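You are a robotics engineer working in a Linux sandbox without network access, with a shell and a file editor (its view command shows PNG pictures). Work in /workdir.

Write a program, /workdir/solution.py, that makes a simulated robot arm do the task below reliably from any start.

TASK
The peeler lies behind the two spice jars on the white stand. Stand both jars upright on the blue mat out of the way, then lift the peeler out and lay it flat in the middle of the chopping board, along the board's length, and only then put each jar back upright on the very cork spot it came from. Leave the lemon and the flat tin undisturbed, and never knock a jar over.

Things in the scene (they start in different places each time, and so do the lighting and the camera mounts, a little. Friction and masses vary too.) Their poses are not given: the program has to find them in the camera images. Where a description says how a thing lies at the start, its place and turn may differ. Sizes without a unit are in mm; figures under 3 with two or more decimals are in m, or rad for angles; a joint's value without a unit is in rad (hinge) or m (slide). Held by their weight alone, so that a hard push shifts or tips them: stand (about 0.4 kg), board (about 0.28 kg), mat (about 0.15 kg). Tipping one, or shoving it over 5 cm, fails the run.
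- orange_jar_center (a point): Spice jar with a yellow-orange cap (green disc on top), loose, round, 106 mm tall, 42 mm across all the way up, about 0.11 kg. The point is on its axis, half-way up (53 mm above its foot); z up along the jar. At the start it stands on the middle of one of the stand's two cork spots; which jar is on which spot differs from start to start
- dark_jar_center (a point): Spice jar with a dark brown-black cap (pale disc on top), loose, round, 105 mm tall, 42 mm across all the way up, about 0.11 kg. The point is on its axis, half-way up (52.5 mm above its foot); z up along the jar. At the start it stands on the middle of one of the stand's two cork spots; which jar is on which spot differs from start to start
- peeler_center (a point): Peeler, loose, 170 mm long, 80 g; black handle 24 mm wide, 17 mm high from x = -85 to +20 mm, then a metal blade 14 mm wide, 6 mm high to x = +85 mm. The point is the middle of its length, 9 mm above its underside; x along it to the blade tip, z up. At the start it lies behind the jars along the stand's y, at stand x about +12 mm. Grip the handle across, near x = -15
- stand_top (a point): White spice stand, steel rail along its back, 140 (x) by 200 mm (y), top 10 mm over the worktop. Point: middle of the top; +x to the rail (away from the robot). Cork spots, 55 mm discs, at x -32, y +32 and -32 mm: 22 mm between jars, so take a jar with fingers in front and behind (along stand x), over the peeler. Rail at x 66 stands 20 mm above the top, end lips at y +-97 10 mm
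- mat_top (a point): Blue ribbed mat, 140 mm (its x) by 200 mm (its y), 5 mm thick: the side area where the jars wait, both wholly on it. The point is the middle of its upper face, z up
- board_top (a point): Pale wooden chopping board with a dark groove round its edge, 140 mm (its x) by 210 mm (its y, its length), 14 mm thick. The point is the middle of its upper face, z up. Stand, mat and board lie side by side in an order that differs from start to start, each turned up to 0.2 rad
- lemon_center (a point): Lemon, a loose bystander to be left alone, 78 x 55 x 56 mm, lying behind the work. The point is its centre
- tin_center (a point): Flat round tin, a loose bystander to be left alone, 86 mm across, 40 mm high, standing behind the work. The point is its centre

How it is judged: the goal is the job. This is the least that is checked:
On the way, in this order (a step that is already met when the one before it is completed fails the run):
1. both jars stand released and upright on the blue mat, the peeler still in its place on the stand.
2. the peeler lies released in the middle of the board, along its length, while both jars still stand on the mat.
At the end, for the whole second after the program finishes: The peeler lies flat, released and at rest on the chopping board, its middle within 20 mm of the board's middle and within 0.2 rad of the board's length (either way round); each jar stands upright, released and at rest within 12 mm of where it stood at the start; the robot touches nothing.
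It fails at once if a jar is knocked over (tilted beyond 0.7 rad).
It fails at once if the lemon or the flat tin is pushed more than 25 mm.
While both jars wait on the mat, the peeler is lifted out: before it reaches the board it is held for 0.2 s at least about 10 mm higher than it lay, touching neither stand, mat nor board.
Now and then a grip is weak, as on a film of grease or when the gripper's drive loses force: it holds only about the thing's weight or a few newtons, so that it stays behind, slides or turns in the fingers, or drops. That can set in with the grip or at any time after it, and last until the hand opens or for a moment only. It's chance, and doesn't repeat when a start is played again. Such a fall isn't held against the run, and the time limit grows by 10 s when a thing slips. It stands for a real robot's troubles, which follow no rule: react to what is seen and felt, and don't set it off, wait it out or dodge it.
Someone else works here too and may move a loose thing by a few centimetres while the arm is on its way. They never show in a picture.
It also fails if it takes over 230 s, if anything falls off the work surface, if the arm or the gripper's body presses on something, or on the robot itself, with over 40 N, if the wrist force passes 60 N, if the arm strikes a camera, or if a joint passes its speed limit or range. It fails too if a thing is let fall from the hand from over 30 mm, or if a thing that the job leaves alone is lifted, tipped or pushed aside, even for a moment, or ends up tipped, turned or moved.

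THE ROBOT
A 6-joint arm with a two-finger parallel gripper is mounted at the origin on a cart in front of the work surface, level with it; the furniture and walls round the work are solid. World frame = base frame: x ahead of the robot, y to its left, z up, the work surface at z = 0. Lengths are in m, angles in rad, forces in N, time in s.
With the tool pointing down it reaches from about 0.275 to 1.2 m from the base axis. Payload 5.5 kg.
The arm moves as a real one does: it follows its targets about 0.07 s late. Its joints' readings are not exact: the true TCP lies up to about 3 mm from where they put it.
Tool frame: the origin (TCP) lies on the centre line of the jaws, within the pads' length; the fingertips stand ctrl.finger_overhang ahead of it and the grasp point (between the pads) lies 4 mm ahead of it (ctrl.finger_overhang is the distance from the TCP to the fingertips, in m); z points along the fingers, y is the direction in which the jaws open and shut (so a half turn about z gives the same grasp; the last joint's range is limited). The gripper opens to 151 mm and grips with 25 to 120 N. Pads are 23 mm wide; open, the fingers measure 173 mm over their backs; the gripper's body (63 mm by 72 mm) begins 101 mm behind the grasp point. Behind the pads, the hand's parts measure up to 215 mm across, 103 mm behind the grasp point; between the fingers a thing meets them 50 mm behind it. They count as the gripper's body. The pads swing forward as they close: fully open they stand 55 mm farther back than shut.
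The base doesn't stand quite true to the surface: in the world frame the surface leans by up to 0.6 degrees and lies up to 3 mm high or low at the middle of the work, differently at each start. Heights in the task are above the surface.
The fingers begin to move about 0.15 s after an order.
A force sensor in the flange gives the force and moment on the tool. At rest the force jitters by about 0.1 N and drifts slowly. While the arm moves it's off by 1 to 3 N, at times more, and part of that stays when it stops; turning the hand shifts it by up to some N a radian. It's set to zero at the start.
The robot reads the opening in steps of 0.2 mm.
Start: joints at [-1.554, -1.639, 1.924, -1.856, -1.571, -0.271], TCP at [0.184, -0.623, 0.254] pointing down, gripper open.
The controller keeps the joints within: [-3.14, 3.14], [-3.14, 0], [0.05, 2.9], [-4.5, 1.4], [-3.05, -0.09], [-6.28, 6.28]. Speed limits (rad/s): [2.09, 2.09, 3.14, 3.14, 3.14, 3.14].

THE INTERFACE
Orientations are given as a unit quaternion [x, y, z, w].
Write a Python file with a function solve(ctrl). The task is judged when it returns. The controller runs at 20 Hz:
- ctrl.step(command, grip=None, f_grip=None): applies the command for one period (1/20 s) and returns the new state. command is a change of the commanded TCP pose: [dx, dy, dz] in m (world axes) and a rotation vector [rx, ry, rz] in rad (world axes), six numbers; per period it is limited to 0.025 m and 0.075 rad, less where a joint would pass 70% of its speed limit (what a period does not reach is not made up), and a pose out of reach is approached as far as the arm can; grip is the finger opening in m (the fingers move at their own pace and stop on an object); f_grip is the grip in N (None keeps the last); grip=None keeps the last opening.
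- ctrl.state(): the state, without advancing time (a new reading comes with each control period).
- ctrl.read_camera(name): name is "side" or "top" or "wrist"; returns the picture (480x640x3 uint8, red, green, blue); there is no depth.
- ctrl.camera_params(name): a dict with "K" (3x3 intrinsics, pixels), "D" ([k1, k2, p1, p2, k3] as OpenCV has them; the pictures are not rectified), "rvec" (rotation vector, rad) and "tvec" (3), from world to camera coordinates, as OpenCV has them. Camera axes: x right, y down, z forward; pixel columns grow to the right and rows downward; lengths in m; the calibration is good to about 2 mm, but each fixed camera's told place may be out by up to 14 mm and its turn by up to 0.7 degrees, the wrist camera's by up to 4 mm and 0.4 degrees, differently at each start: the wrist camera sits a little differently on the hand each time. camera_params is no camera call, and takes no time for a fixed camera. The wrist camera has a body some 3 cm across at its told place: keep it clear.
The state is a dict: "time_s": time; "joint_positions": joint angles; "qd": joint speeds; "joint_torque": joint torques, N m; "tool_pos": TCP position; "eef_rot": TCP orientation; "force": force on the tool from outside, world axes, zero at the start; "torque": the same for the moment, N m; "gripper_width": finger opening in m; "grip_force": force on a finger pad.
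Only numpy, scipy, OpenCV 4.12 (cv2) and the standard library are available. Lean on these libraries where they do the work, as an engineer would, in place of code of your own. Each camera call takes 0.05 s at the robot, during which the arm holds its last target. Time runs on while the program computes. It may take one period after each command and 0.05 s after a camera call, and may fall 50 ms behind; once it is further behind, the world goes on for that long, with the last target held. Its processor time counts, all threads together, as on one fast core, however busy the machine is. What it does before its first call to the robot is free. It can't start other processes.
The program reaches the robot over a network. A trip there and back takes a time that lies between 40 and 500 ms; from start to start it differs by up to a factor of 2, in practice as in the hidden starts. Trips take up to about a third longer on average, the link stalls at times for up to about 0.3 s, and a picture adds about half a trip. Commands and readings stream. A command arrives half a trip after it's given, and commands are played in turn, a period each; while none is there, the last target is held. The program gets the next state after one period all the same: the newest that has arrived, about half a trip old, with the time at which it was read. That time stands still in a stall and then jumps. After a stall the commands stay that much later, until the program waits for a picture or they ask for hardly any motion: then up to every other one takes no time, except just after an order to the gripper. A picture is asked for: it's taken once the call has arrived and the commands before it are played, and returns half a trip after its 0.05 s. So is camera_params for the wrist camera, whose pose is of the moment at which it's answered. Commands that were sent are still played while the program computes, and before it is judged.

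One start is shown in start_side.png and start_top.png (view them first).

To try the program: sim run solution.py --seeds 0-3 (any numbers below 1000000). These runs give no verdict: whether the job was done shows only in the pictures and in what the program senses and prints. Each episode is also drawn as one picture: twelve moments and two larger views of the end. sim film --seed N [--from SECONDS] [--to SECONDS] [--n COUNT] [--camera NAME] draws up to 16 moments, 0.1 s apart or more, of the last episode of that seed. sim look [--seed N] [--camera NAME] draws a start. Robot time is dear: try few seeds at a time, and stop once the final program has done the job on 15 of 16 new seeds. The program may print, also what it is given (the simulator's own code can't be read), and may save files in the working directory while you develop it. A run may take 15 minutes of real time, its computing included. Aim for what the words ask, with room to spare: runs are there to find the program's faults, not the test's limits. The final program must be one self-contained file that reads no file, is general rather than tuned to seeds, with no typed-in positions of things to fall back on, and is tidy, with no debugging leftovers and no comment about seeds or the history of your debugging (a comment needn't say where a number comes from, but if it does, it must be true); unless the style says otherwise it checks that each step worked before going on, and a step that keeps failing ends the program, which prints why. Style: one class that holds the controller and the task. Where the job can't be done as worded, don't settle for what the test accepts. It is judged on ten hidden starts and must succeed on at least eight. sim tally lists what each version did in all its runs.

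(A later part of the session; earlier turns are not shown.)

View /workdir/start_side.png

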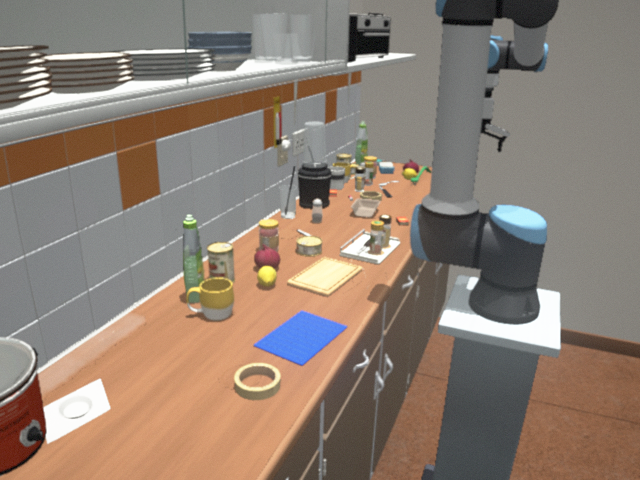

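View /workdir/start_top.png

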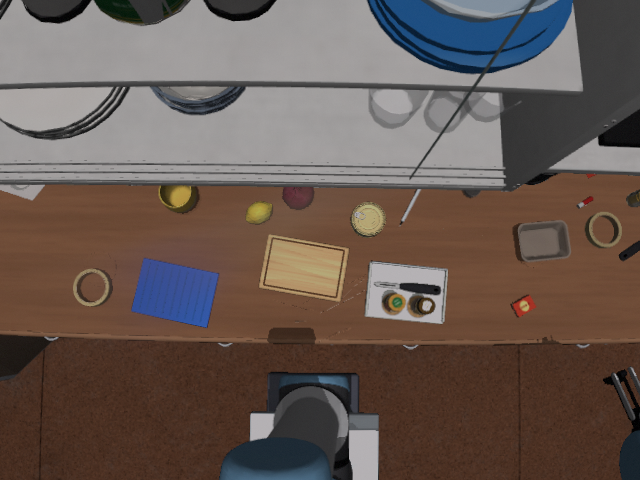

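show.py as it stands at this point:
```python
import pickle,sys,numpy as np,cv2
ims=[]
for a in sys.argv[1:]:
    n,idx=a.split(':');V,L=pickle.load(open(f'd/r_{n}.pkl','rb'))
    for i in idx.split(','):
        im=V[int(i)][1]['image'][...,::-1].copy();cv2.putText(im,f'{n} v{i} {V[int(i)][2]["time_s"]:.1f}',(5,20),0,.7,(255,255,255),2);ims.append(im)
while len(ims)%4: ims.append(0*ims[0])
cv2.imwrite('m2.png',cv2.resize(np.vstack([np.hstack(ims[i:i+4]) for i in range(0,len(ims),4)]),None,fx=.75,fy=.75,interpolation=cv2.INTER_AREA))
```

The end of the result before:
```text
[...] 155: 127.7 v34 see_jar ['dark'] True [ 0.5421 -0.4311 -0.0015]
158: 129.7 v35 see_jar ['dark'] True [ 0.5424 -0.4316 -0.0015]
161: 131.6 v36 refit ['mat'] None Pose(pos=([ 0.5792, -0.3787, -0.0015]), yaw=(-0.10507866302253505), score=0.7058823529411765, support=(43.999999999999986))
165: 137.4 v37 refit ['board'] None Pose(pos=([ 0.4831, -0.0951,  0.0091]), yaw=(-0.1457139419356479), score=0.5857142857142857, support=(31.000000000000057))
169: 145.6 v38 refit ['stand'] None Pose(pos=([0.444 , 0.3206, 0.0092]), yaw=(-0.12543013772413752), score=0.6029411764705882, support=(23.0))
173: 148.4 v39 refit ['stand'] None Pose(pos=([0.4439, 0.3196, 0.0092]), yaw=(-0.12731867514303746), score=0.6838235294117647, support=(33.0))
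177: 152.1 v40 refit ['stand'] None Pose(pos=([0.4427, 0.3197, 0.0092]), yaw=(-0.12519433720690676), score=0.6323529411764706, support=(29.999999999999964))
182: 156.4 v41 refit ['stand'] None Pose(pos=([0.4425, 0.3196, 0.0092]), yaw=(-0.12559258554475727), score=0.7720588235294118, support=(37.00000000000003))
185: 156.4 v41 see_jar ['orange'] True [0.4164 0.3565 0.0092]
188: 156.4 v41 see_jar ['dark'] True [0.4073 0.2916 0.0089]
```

```bash
cd /workdir && sim look --seed 603 --camera top; sim film --seed 603 --camera top --from 0 --to 7.5 --n 16; sed -n 322,480p solution.py; python3 show.py 29473:2,11,33,41
```

```bash
cd /workdir && sed -n 480,640p solution.py; sim tally | tail -20
```

```text
picture: /workdir/pics/look_64.png
picture: /workdir/pics/part_78_603.png
    # ------------------------------------------------------------ the task

    def run(self):
        self.survey()
        # The jar nearer the mat goes first and farthest, so that no jar has to pass the other.
        side = np.sign(self.bases["mat"].pos[1] - self.bases["stand"].pos[1])
        first, second = sorted(self.jars, key=lambda jar: -side * self.homes[jar][1])
        row = np.clip(JAR_ROW_X - self.bases["mat"].pos[0], -0.03, 0.03)
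        self.bring_jar(first, "mat", (row, 0.055 * side), tolerance=0.012)
        self.bring_jar(second, "mat", (row, -0.055 * side), tolerance=0.012)
        self.bring_peeler()
        for jar in (second, first):
            self.bring_jar(jar, "stand", self.homes[jar], tolerance=0.006)
        for jar, home in self.homes.items():
            error = 1000 * gap(self.jars[jar], self.spot("stand", home))
            print(f"The {jar} jar stands {error:.1f} mm from the middle of its cork spot.")
        print(f"Done after {self.state['time_s']:.0f} s.")

    def survey(self):
        """Finds bases and bystanders, which jar has which cork, and the wrist camera's true place."""
        top = self.camera("top", self.ctrl.read_camera("top"))
        for name, outline in BASES.items():
            taken = [(base.pos, 0.15) for base in self.bases.values()]
            self.bases[name] = find(top, outline, (*WORK_CENTRE, THICKNESS[name]), WORK_REACH,
                                    np.arange(-0.72, 0.73, 0.06), "xyt", 0.004, taken)
            if self.bases[name].score < 0.4:
                raise RuntimeError(f"the top camera does not show the {name}")
        caps = [self.spot("stand", cork) + (0, 0, JAR_HEIGHT["orange"]) for cork in CORKS]
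        orange = np.argmax([shade_at(top, greenness, cap + DISC) for cap in caps])
        self.homes = {"orange": CORKS[orange], "dark": CORKS[1 - orange]}
        taken_up = self.find_bystanders(top)
        from_top = dict(self.bases)

        views, errors = {}, []
        for name in sorted(self.bases, key=lambda name: self.bases[name].pos[1]):
            x, y, _ = self.bases[name].pos
            self.move((x - 0.01, y + 0.015, SURVEY_HEIGHT), 0.0, grip=SURVEY_OPENING)
            views[name] = self.look()
            errors += self.mount_error(views[name])
        if not errors:
            raise RuntimeError("the wrist camera does not show the fingertips")
        error = np.median(errors, axis=0)
        self.mount = self.mount._replace(origin=self.mount.origin - error)
        for name, view in views.items():
            views[name] = view._replace(origin=view.origin - view.R @ self.mount.R.T @ error)
            self.refit(name, views[name], free="xyzt")
        shift = np.median([(self.bases[name].pos - from_top[name].pos)[:2] for name in BASES], axis=0)
        self.bystanders = KDTree(taken_up + shift)

        # Where jars and peeler belong on the stand is where the search for them begins.
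        self.jars = {jar: self.spot("stand", home) for jar, home in self.homes.items()}
        self.peeler = Pose(self.spot("stand", (PEELER_STAND_X, 0)), self.bases["stand"].yaw + np.pi / 2)
        self.see_peeler(views["stand"], reach=0.05, swing=0.5)
        for jar in self.jars:
            self.see_jar(jar, views["stand"], reach=0.05)

    def bring_jar(self, jar, base, local, tolerance):
        """Works until the jar is seen standing free at the spot `local` of the base."""
        self.rise()
        heading = self.jar_heading(jar, self.spot(base, local))
        for attempt in range(ATTEMPTS + 1):
            self.hover_over_jar(jar, heading)
            if gap(self.jars[jar], self.spot(base, local)) < tolerance:
                return
            if attempt == ATTEMPTS:
                raise RuntimeError(f"the {jar} jar could not be brought to the {base}")
            if self.grip_jar(jar, self.spot(base, local)):
                unturned = wrapped(self.heading - self.spins[jar])
                if self.carry_jar(jar, base, local, unturned if base == "stand" else None):
                    self.lower_onto(self.spot(base, local)[2])
                else:
                    print(f"The {jar} jar slipped: setting it down to grip it again.")
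                    self.set_jar_down_near_by(jar)
                self.jars[jar] = self.held_place()
                self.spins[jar] = self.heading - unturned
            self.open_hand(JAR_OPENING)
            self.rise()
            heading = self.heading

    def bring_peeler(self):
        """Works until the peeler is seen lying free along the middle of the board."""
        for attempt in range(ATTEMPTS + 1):
            self.hover_over_peeler()
            board = self.bases["board"]
            error, skew = gap(self.peeler.pos, board.pos), abs(np.cos(self.peeler.yaw - board.yaw))
            if error < 0.010 and skew < 0.1:
                print(f"The peeler lies {1000 * error:.1f} mm and {skew:.2f} rad off the board's middle.")
                return
            if attempt == ATTEMPTS:
                raise RuntimeError("the peeler could not be laid on the board")
            if self.grip_peeler():
                if self.carry_peeler():
                    self.lower_onto(self.bases["board"].pos[2], doubt=PEELER_LEEWAY)
                else:
                    print("The peeler slipped: letting go to grip it again.")
                    self.set_peeler_down()
                place = self.held_place()
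                self.peeler = Pose(np.r_[place[:2], self.ground(place)], self.heading + np.pi / 2)
            self.open_hand(0.044)

    # ------------------------------------------------------------ jars

    def jar_heading(self, jar, goal):
        """Heading for gripping: clear of the other jar if that is close, else along the way.

        Where the other jar fixes the heading at the goal, the grip is what undoes the jar's spin.
        """
        other = self.jars[OTHER_JAR[jar]]
        if gap(self.jars[jar], other) < JAR_ROOM:
            return jaws_across(self.jars[jar] - other)
        if gap(goal, other) < JAR_ROOM:
            return wrapped(jaws_across(goal - other) + self.spins[jar])
        return jaws_along(goal - self.jars[jar])

    def hover_over_jar(self, jar, heading):
        """Finds the jar from above, backing off for a wider view if need be."""
        for higher, reach in ((0.0, 0.05), (0.03, 0.08), (0.09, 0.14)):
            self.move(self.over(self.jars[jar], HOVER_HEIGHT + higher), heading, grip=JAR_OPENING)
            view = self.look()
            self.refit_near_bases(view)
            if gap(self.pos, self.jars[OTHER_JAR[jar]]) < 0.13:
                self.see_jar(OTHER_JAR[jar], view, reach=0.04, least_score=0.75)
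            if self.see_jar(jar, view, reach):
                return
        raise RuntimeError(f"the {jar} jar is not to be seen standing upright")

    def grip_jar(self, jar, goal):
        """Closes the hand round the jar that it hovers over; False if it has no proper grip."""
        heading = self.jar_heading(jar, goal)
        if gap(self.pos, self.jars[jar]) > 0.006 or abs(heading - self.heading) > 0.2:
            self.hover_over_jar(jar, heading)
        self.move(self.over(self.jars[jar], HOVER_HEIGHT), heading)
        self.move(self.jars[jar] + (0, 0, JAR_GRIP_HEIGHT), speed=NEAR_SPEED)
        if not self.see_jar(jar, self.look(), reach=0.012):
            return False
        if gap(self.pos, self.jars[jar]) > 0.0015:
            self.move(self.jars[jar] + (0, 0, JAR_GRIP_HEIGHT), speed=CREEP_SPEED, ramp=0.2)
        self.note_hold(self.jars[jar])
        return self.close_hand(2 * JAR_RADIUS)

    def carry_jar(self, jar, base, local, wanted_heading):
        """Lifts the jar and takes it over its spot; False if it slips on the way."""
        foot = max(self.table(self.pos) + JAR_CARRY_HEIGHT, self.jars[jar][2] + 0.012)
        self.move(np.r_[self.pos[:2], foot - self.hold[2]], speed=NEAR_SPEED)
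        for _ in range(4 * ATTEMPTS):
            view = self.look()
            self.refit_near_bases(view)
            if not self.jar_sits_in_hand(jar, self.without_lean(view)):
                return False
            goal, other = self.spot(base, local), self.jars[OTHER_JAR[jar]]
            final_heading = self.heading if wanted_heading is None else wanted_heading
            if gap(goal, other) < JAR_ROOM:
                final_heading = jaws_across(goal - other)
            if gap(self.held_place(), goal) < 0.002 and abs(final_heading - self.heading) < 0.06:
                return True
            legs, height = self.plan_jar_route(jar, goal, final_heading)
            for point, heading, speed in legs:
                if not self.carry(point, height, heading, speed, JAR_DRAG):
                    break
```

```text
                    break
        raise RuntimeError(f"the {jar} jar keeps catching on something on the way to the {base}")

    def plan_jar_route(self, jar, goal, final_heading):
        """Legs (end, heading, speed) to go before the next look, and the height for the foot.

        Beside the other jar the hand cannot turn, so there it creeps with the jaws across.
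        """
        start, goal, other = self.held_place()[:2], goal[:2], self.jars[OTHER_JAR[jar]][:2]
        first, last = (other + (end - other) * max(1, JAR_ROOM / gap(end, other)) for end in (start, goal))
        if gap(start, goal) < 0.015 or gap(start, last) < 0.015:
            legs = [(goal, final_heading, CREEP_SPEED)]
        else:
            corner = self.next_corner(first, last, other)
            heading = jaws_along(corner - first)
            if gap(start, first) > 0.005:
                legs = [(first, self.heading, CREEP_SPEED), (first, heading, CREEP_SPEED)]
            else:
                legs = [(self.stop_before_edge(start, corner), heading, JAR_SPEED)]
        points = [start] + [leg[0] for leg in legs]
        path = np.vstack([np.linspace(a, b, 60) for a, b in zip(points, points[1:])])
        highest = self.relief(path, JAR_RADIUS + 0.004, with_peeler=True).max()
        return legs, max(JAR_CARRY_HEIGHT, highest + 0.006)

    def next_corner(self, first, last, other):
        """`last`, or a bend on the way to it if that keeps off jar, bystanders, peeler and rail."""
        low, high = sorted((first[1], last[1]))
        grid = np.meshgrid(np.arange(*LANE_X, 0.01), np.arange(low - 0.09, high + 0.1, 0.03))
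        bends = np.vstack([(first + last) / 2, np.stack(grid, axis=-1).reshape(-1, 2)])
        paths = np.vstack([np.linspace(first, bends, 40), np.linspace(bends, last, 40)])
        behind = self.bystanders.query(paths, distance_upper_bound=BYSTANDER_ROOM)[0]
        crowding = (np.maximum(0, JAR_ROOM - 0.005 - gap(paths, other).min(axis=0))
                    + np.maximum(0, BYSTANDER_ROOM - behind.min(axis=0)))
        blocked = self.relief(paths, JAR_RADIUS + 0.006, with_peeler=True) > JAR_CARRY_HEIGHT - 0.004
        cost = gap(first, bends) + gap(bends, last) + 100 * crowding + 0.4 * blocked.any(axis=0)
        cost[1:] += np.where(gap(first, bends[1:]) > 0.015, 0.1, np.inf)
        best = cost.argmin()
        if crowding[best] > 0.015:
            raise RuntimeError(f"there is no clear way for a jar to {last.round(2)}")
        return bends[best] if best else last

    def stop_before_edge(self, start, end):
        """A jar that has slid down would ram the next rising edge: stop short of it, for a look."""
        length = gap(start, end)
        along = (end - start) / length
        path = start + np.arange(0.02, length - 0.01, 0.003)[:, None] * along
        ahead = self.relief(path + (JAR_RADIUS + 0.008) * along, 0.005)
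        rises = np.flatnonzero(np.diff(ahead) > 0.007)
        return path[rises[0]] if len(rises) else end

    def jar_sits_in_hand(self, jar, view):
        """Seen from the slanting camera, a jar that slides or turns shifts across the jaws."""
        expected = self.held_place() + (0, 0, JAR_HEIGHT[jar])
        cap = self.find_cap(jar, view, expected, 0.008)
        return (cap is not None and self.grip_is_firm(2 * JAR_RADIUS)
                and abs(turned((cap.pos - expected)[:2], -self.heading)[1]) < 0.002)

    def measure_slide(self, jar):
        """Updates how low the jar hangs in the hand, from its cap's size; False if unseen."""
        view = self.without_lean(self.look())
        level = self.pos[2] - JAR_GRIP_HEIGHT + JAR_HEIGHT[jar]
        caps = [self.find_cap(jar, view, np.r_[self.pos[:2], level - slide], 0.02, free="xyz")
                for slide in np.arange(0, 0.045, 0.008)]
        cap = best_of(filter(None, caps))
        if cap is not None:
            self.note_hold(cap.pos - (0, 0, JAR_HEIGHT[jar]))
        return cap is not None

    def set_jar_down_near_by(self, jar):
        """Stands a slipping jar on the nearest flat place along the jaws, which keep it upright."""
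        seen = self.measure_slide(jar)
        foot, other = self.held_place(), self.jars[OTHER_JAR[jar]]
        for shift in sorted(np.arange(-0.06, 0.061, 0.004), key=abs):
            path = np.linspace(foot[:2], foot[:2] + turned((shift, 0), self.heading), 15)
            end = path[-1]
            flat = self.relief(end, JAR_RADIUS + 0.002, with_peeler=True) == self.relief(end, -0.008)
            clear = self.table(foot) + self.relief(path, 0.015, with_peeler=True).max() < foot[2] + 0.004
            if flat and clear and gap(end, other) >= min(JAR_ROOM, gap(foot, other)) - 0.001:
                if abs(shift) > 0.002:
                    self.move(self.pos + np.r_[end - foot[:2], 0], speed=CREEP_SPEED)
                    seen = self.measure_slide(jar)
                break
        self.lower_onto(self.ground(self.held_place()), doubt=0.005 if seen else 0.03)

    # ------------------------------------------------------------ the peeler

    def peeler_grip(self):
        """Place and heading for gripping the handle, with the camera over its butt."""
        place = self.peeler.pos[:2] + turned((PEELER_GRIP_X, 0), self.peeler.yaw)
        return place, wrapped(self.peeler.yaw - np.pi / 2)

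    def hover_over_peeler(self):
        self.rise()
        place, heading = self.peeler_grip()
        sweep = [(aside, HOVER_HEIGHT + 0.06, 0.14, np.pi / 2) for aside in (0.0, 0.12, -0.12)]
        for aside, height, reach, swing in [(0.0, HOVER_HEIGHT, 0.07, 0.5)] + sweep:
            self.move(self.over(place + (0, aside), height), heading, grip=JAR_OPENING)
            view = self.look()
            self.refit_near_bases(view)
            if self.see_peeler(view, reach, swing):
                return
        raise RuntimeError("the peeler is not to be seen")

    def grip_peeler(self):
        """Closes the hand on the handle that it hovers over; False if it has no proper grip."""
        place, heading = self.peeler_grip()
        if min(gap(place, jar) for jar in self.jars.values()) < 0.07:
            raise RuntimeError("the peeler lies too close to a jar to be gripped")
        self.move(self.over(place, HOVER_HEIGHT), heading, grip=0.044)
        self.move(self.over(place, 0.075), speed=1.5 * NEAR_SPEED)
        seen = self.see_peeler(self.look(), reach=0.03, swing=0.3)
        if not seen or gap(self.peeler_grip()[0], place) > 0.015:
            return False
        place, heading = self.peeler_grip()

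        def floor(opening):
            """The highest surface under the fingers, on their way from this opening inward."""
            tips = [(side * x, y) for side in (-1, 1) for x in (0.012, opening / 2 + 0.011)
                    for y in (-0.012, 0.012)]
            return self.table(place) + self.relief(place + turned(tips, heading), 0.002).max()

        opening = min((0.044, 0.032), key=floor)
        width = 2 * PEELER_HALF_SIZE[1]
        self.move(np.r_[place, self.pos[2]], heading, speed=NEAR_SPEED, ramp=0.2, grip=opening)
        tips = max(floor(opening), self.peeler.pos[2] - 0.003) + 0.003
        self.move(np.r_[place, tips + self.tip_reach(width)], speed=CREEP_SPEED)
        self.note_hold(self.peeler.pos)
        return self.close_hand(width)

    def carry_peeler(self):
        """Lifts the peeler and takes it over the board; False if it slips on the way."""
        self.move(self.over(self.pos, PEELER_CARRY_HEIGHT - self.hold[2]), speed=CREEP_SPEED)
        calm = True
        for _ in range(ATTEMPTS):
            view = self.look()
            self.refit_near_bases(view)
            if not self.peeler_sits_in_hand(self.without_lean(view), PEELER_LEEWAY if calm else 0.004):
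                return False
            board = self.bases["board"]
            heading = np.pi * round(self.heading / np.pi) + board.yaw
            if gap(self.held_place(), board.pos) < 0.003 and abs(heading - self.heading) < 0.03:
                return True
            calm = all(self.carry(*leg, PEELER_SPEED, PEELER_DRAG) for leg in self.plan_peeler_route(heading))
        raise RuntimeError("the peeler keeps catching on something on the way to the board")

    def plan_peeler_route(self, heading):
        """Legs (end, height, heading) to the board's middle, in front of jars and bystanders."""
        start, goal = self.held_place()[:2], self.bases["board"].pos[:2]
        low, high = sorted((start[1], goal[1]))
        jars = [x - JAR_ROOM + 0.01 for x, y, _ in self.jars.values() if low - 0.02 < y < high + 0.02]
        others = [x - BYSTANDER_ROOM for x, y in self.bystanders.data if low - 0.09 < y < high + 0.09]
        final = (goal, PEELER_CARRY_HEIGHT, heading)
        if high - low < 0.05 or max(start[0], goal[0]) < min(jars + others, default=np.inf):
            return [final]
        lane, height = min(start[0], goal[0], *jars, *others), PEELER_CARRY_HEIGHT
        if lane < LANE_X[0] - 0.02:
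            # The jars stand too near the worktop's edge to be passed in front: go over them.
            lane, height = min(start[0], goal[0], JAR_ROW_X, *others), OVER_JARS_HEIGHT
        lengthwise = np.pi * round(heading / np.pi)
        return [((lane, start[1]), PEELER_CARRY_HEIGHT, lengthwise),
                ((lane, goal[1]), height, lengthwise), final]
versions 1-11: 34 runs
version 12, solution.py: 8 runs, on seeds 100-107; peak wrist force 16 N, highest fall 1 mm, largest shift of a thing to be left alone 10 mm
version 13, solution.py: 8 runs, on seeds 200-207; peak wrist force 15 N, highest fall 0 mm, largest shift of a thing to be left alone 332 mm
version 14, dev.py: 1 runs, on seeds 204; peak wrist force 11 N, highest fall 0 mm, largest shift of a thing to be left alone 332 mm
version 15, dev.py: 1 runs, on seeds 204; peak wrist force 10 N, highest fall 0 mm, largest shift of a thing to be left alone 4 mm
version 16, devslip.py: 1 runs, on seeds 310; peak wrist force 12 N, highest fall 26 mm, largest shift of a thing to be left alone 2 mm
version 17, dev2.py: 1 runs, on seeds 15; peak wrist force 14 N, highest fall 0 mm, largest shift of a thing to be left alone 2 mm
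version 18, solution.py: 16 runs, on seeds 400-415; peak wrist force 16 N, highest fall 0 mm, largest shift of a thing to be left alone 12 mm
version 19, dev.py: 2 runs, on seeds 101,506; peak wrist force 20 N, highest fall 0 mm, largest shift of a thing to be left alone 4 mm
version 20, devslip.py: 1 runs, on seeds 5; peak wrist force 17 N, highest fall 14 mm, largest shift of a thing to be left alone 3 mm
version 21, solution.py: 8 runs, on seeds 500-507; peak wrist force 22 N, highest fall 0 mm, largest shift of a thing to be left alone 8 mm
version 22, dev.py: 2 runs, on seeds 506,603; peak wrist force 12 N, highest fall 0 mm, largest shift of a thing to be left alone 8 mm
version 23, solution.py as it stands: 8 runs, on seeds 600-607; peak wrist force 13 N, highest fall 0 mm, largest shift of a thing to be left alone 8 mm
```

View /workdir/pics/part_78_603.png

View /workdir/m2.png

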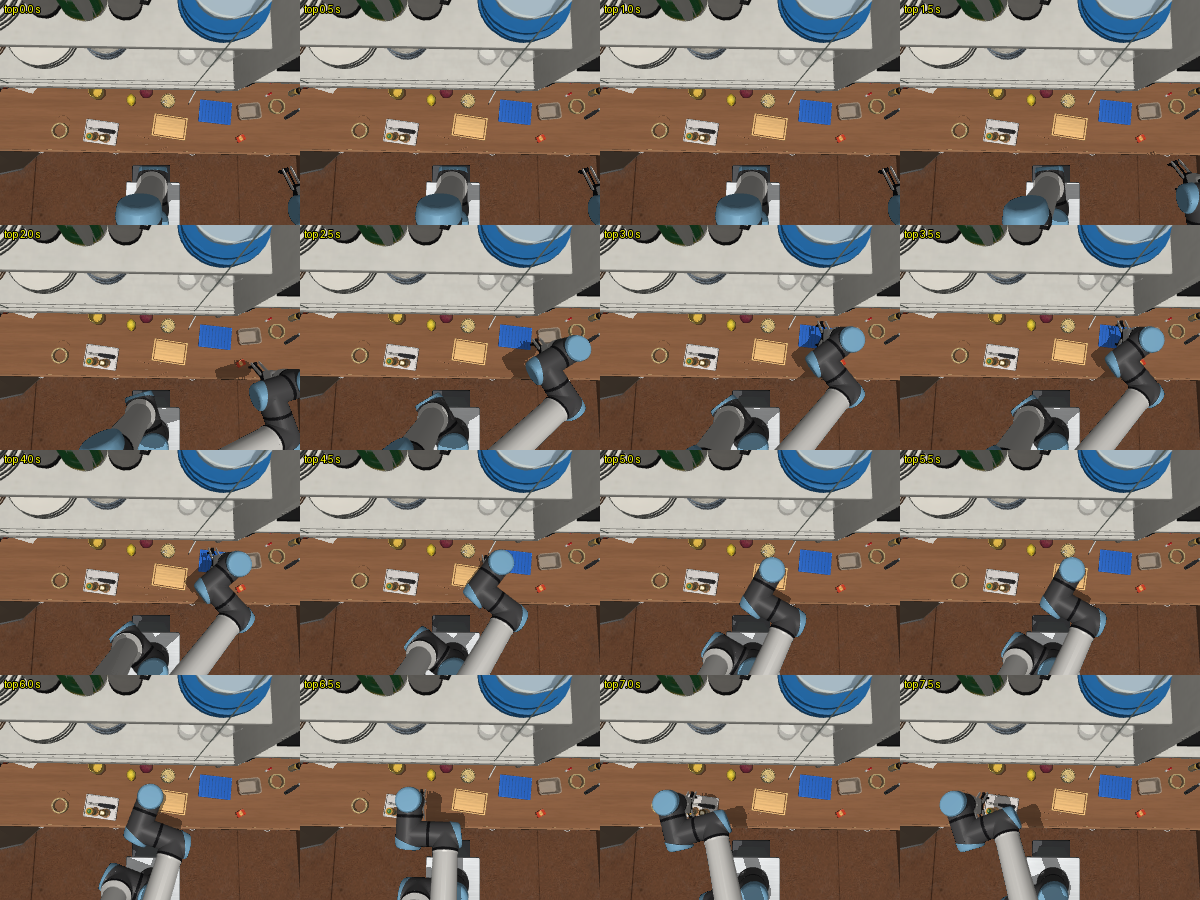

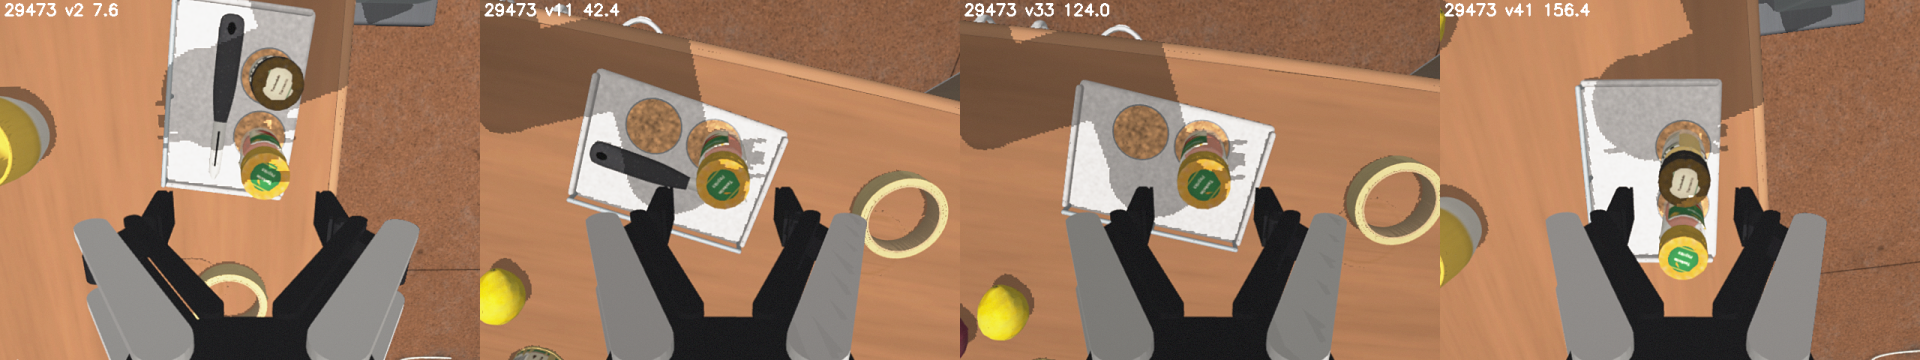

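```bash
cd /workdir && cat > t12.py <<'E'
import subprocess,sys,cv2,numpy as np
def film(*a): return cv2.imread(subprocess.run(['sim','film',*map(str,a)],capture_output=True,text=True).stdout.split()[-1])
rows=[]
for cam,box in (('top',(225,300,160,250)),):
    fr=[]
    for a,b in ((0,1.5),(3,4.5),(5.5,6),(27,38),(130,135)):
        im=film('--seed',603,'--camera',cam,'--from',a,'--to',b,'--n',2)
        for k,t in ((0,a),(1,b)):
            c=cv2.resize(im[:,600*k:600*k+600][box[0]:box[1],box[2]:box[3]],None,fx=4,fy=4,interpolation=cv2.INTER_CUBIC);cv2.putText(c,str(t),(5,20),0,.7,(0,0,255),2);cv2.line(c,(80,0),(80,300),(255,255,0),1);fr.append(c)
    rows=[np.hstack(fr[:5]),np.hstack(fr[5:])]
cv2.imwrite('m.png',np.vstack(rows))
E
python3 t12.py
```

View /workdir/m.png

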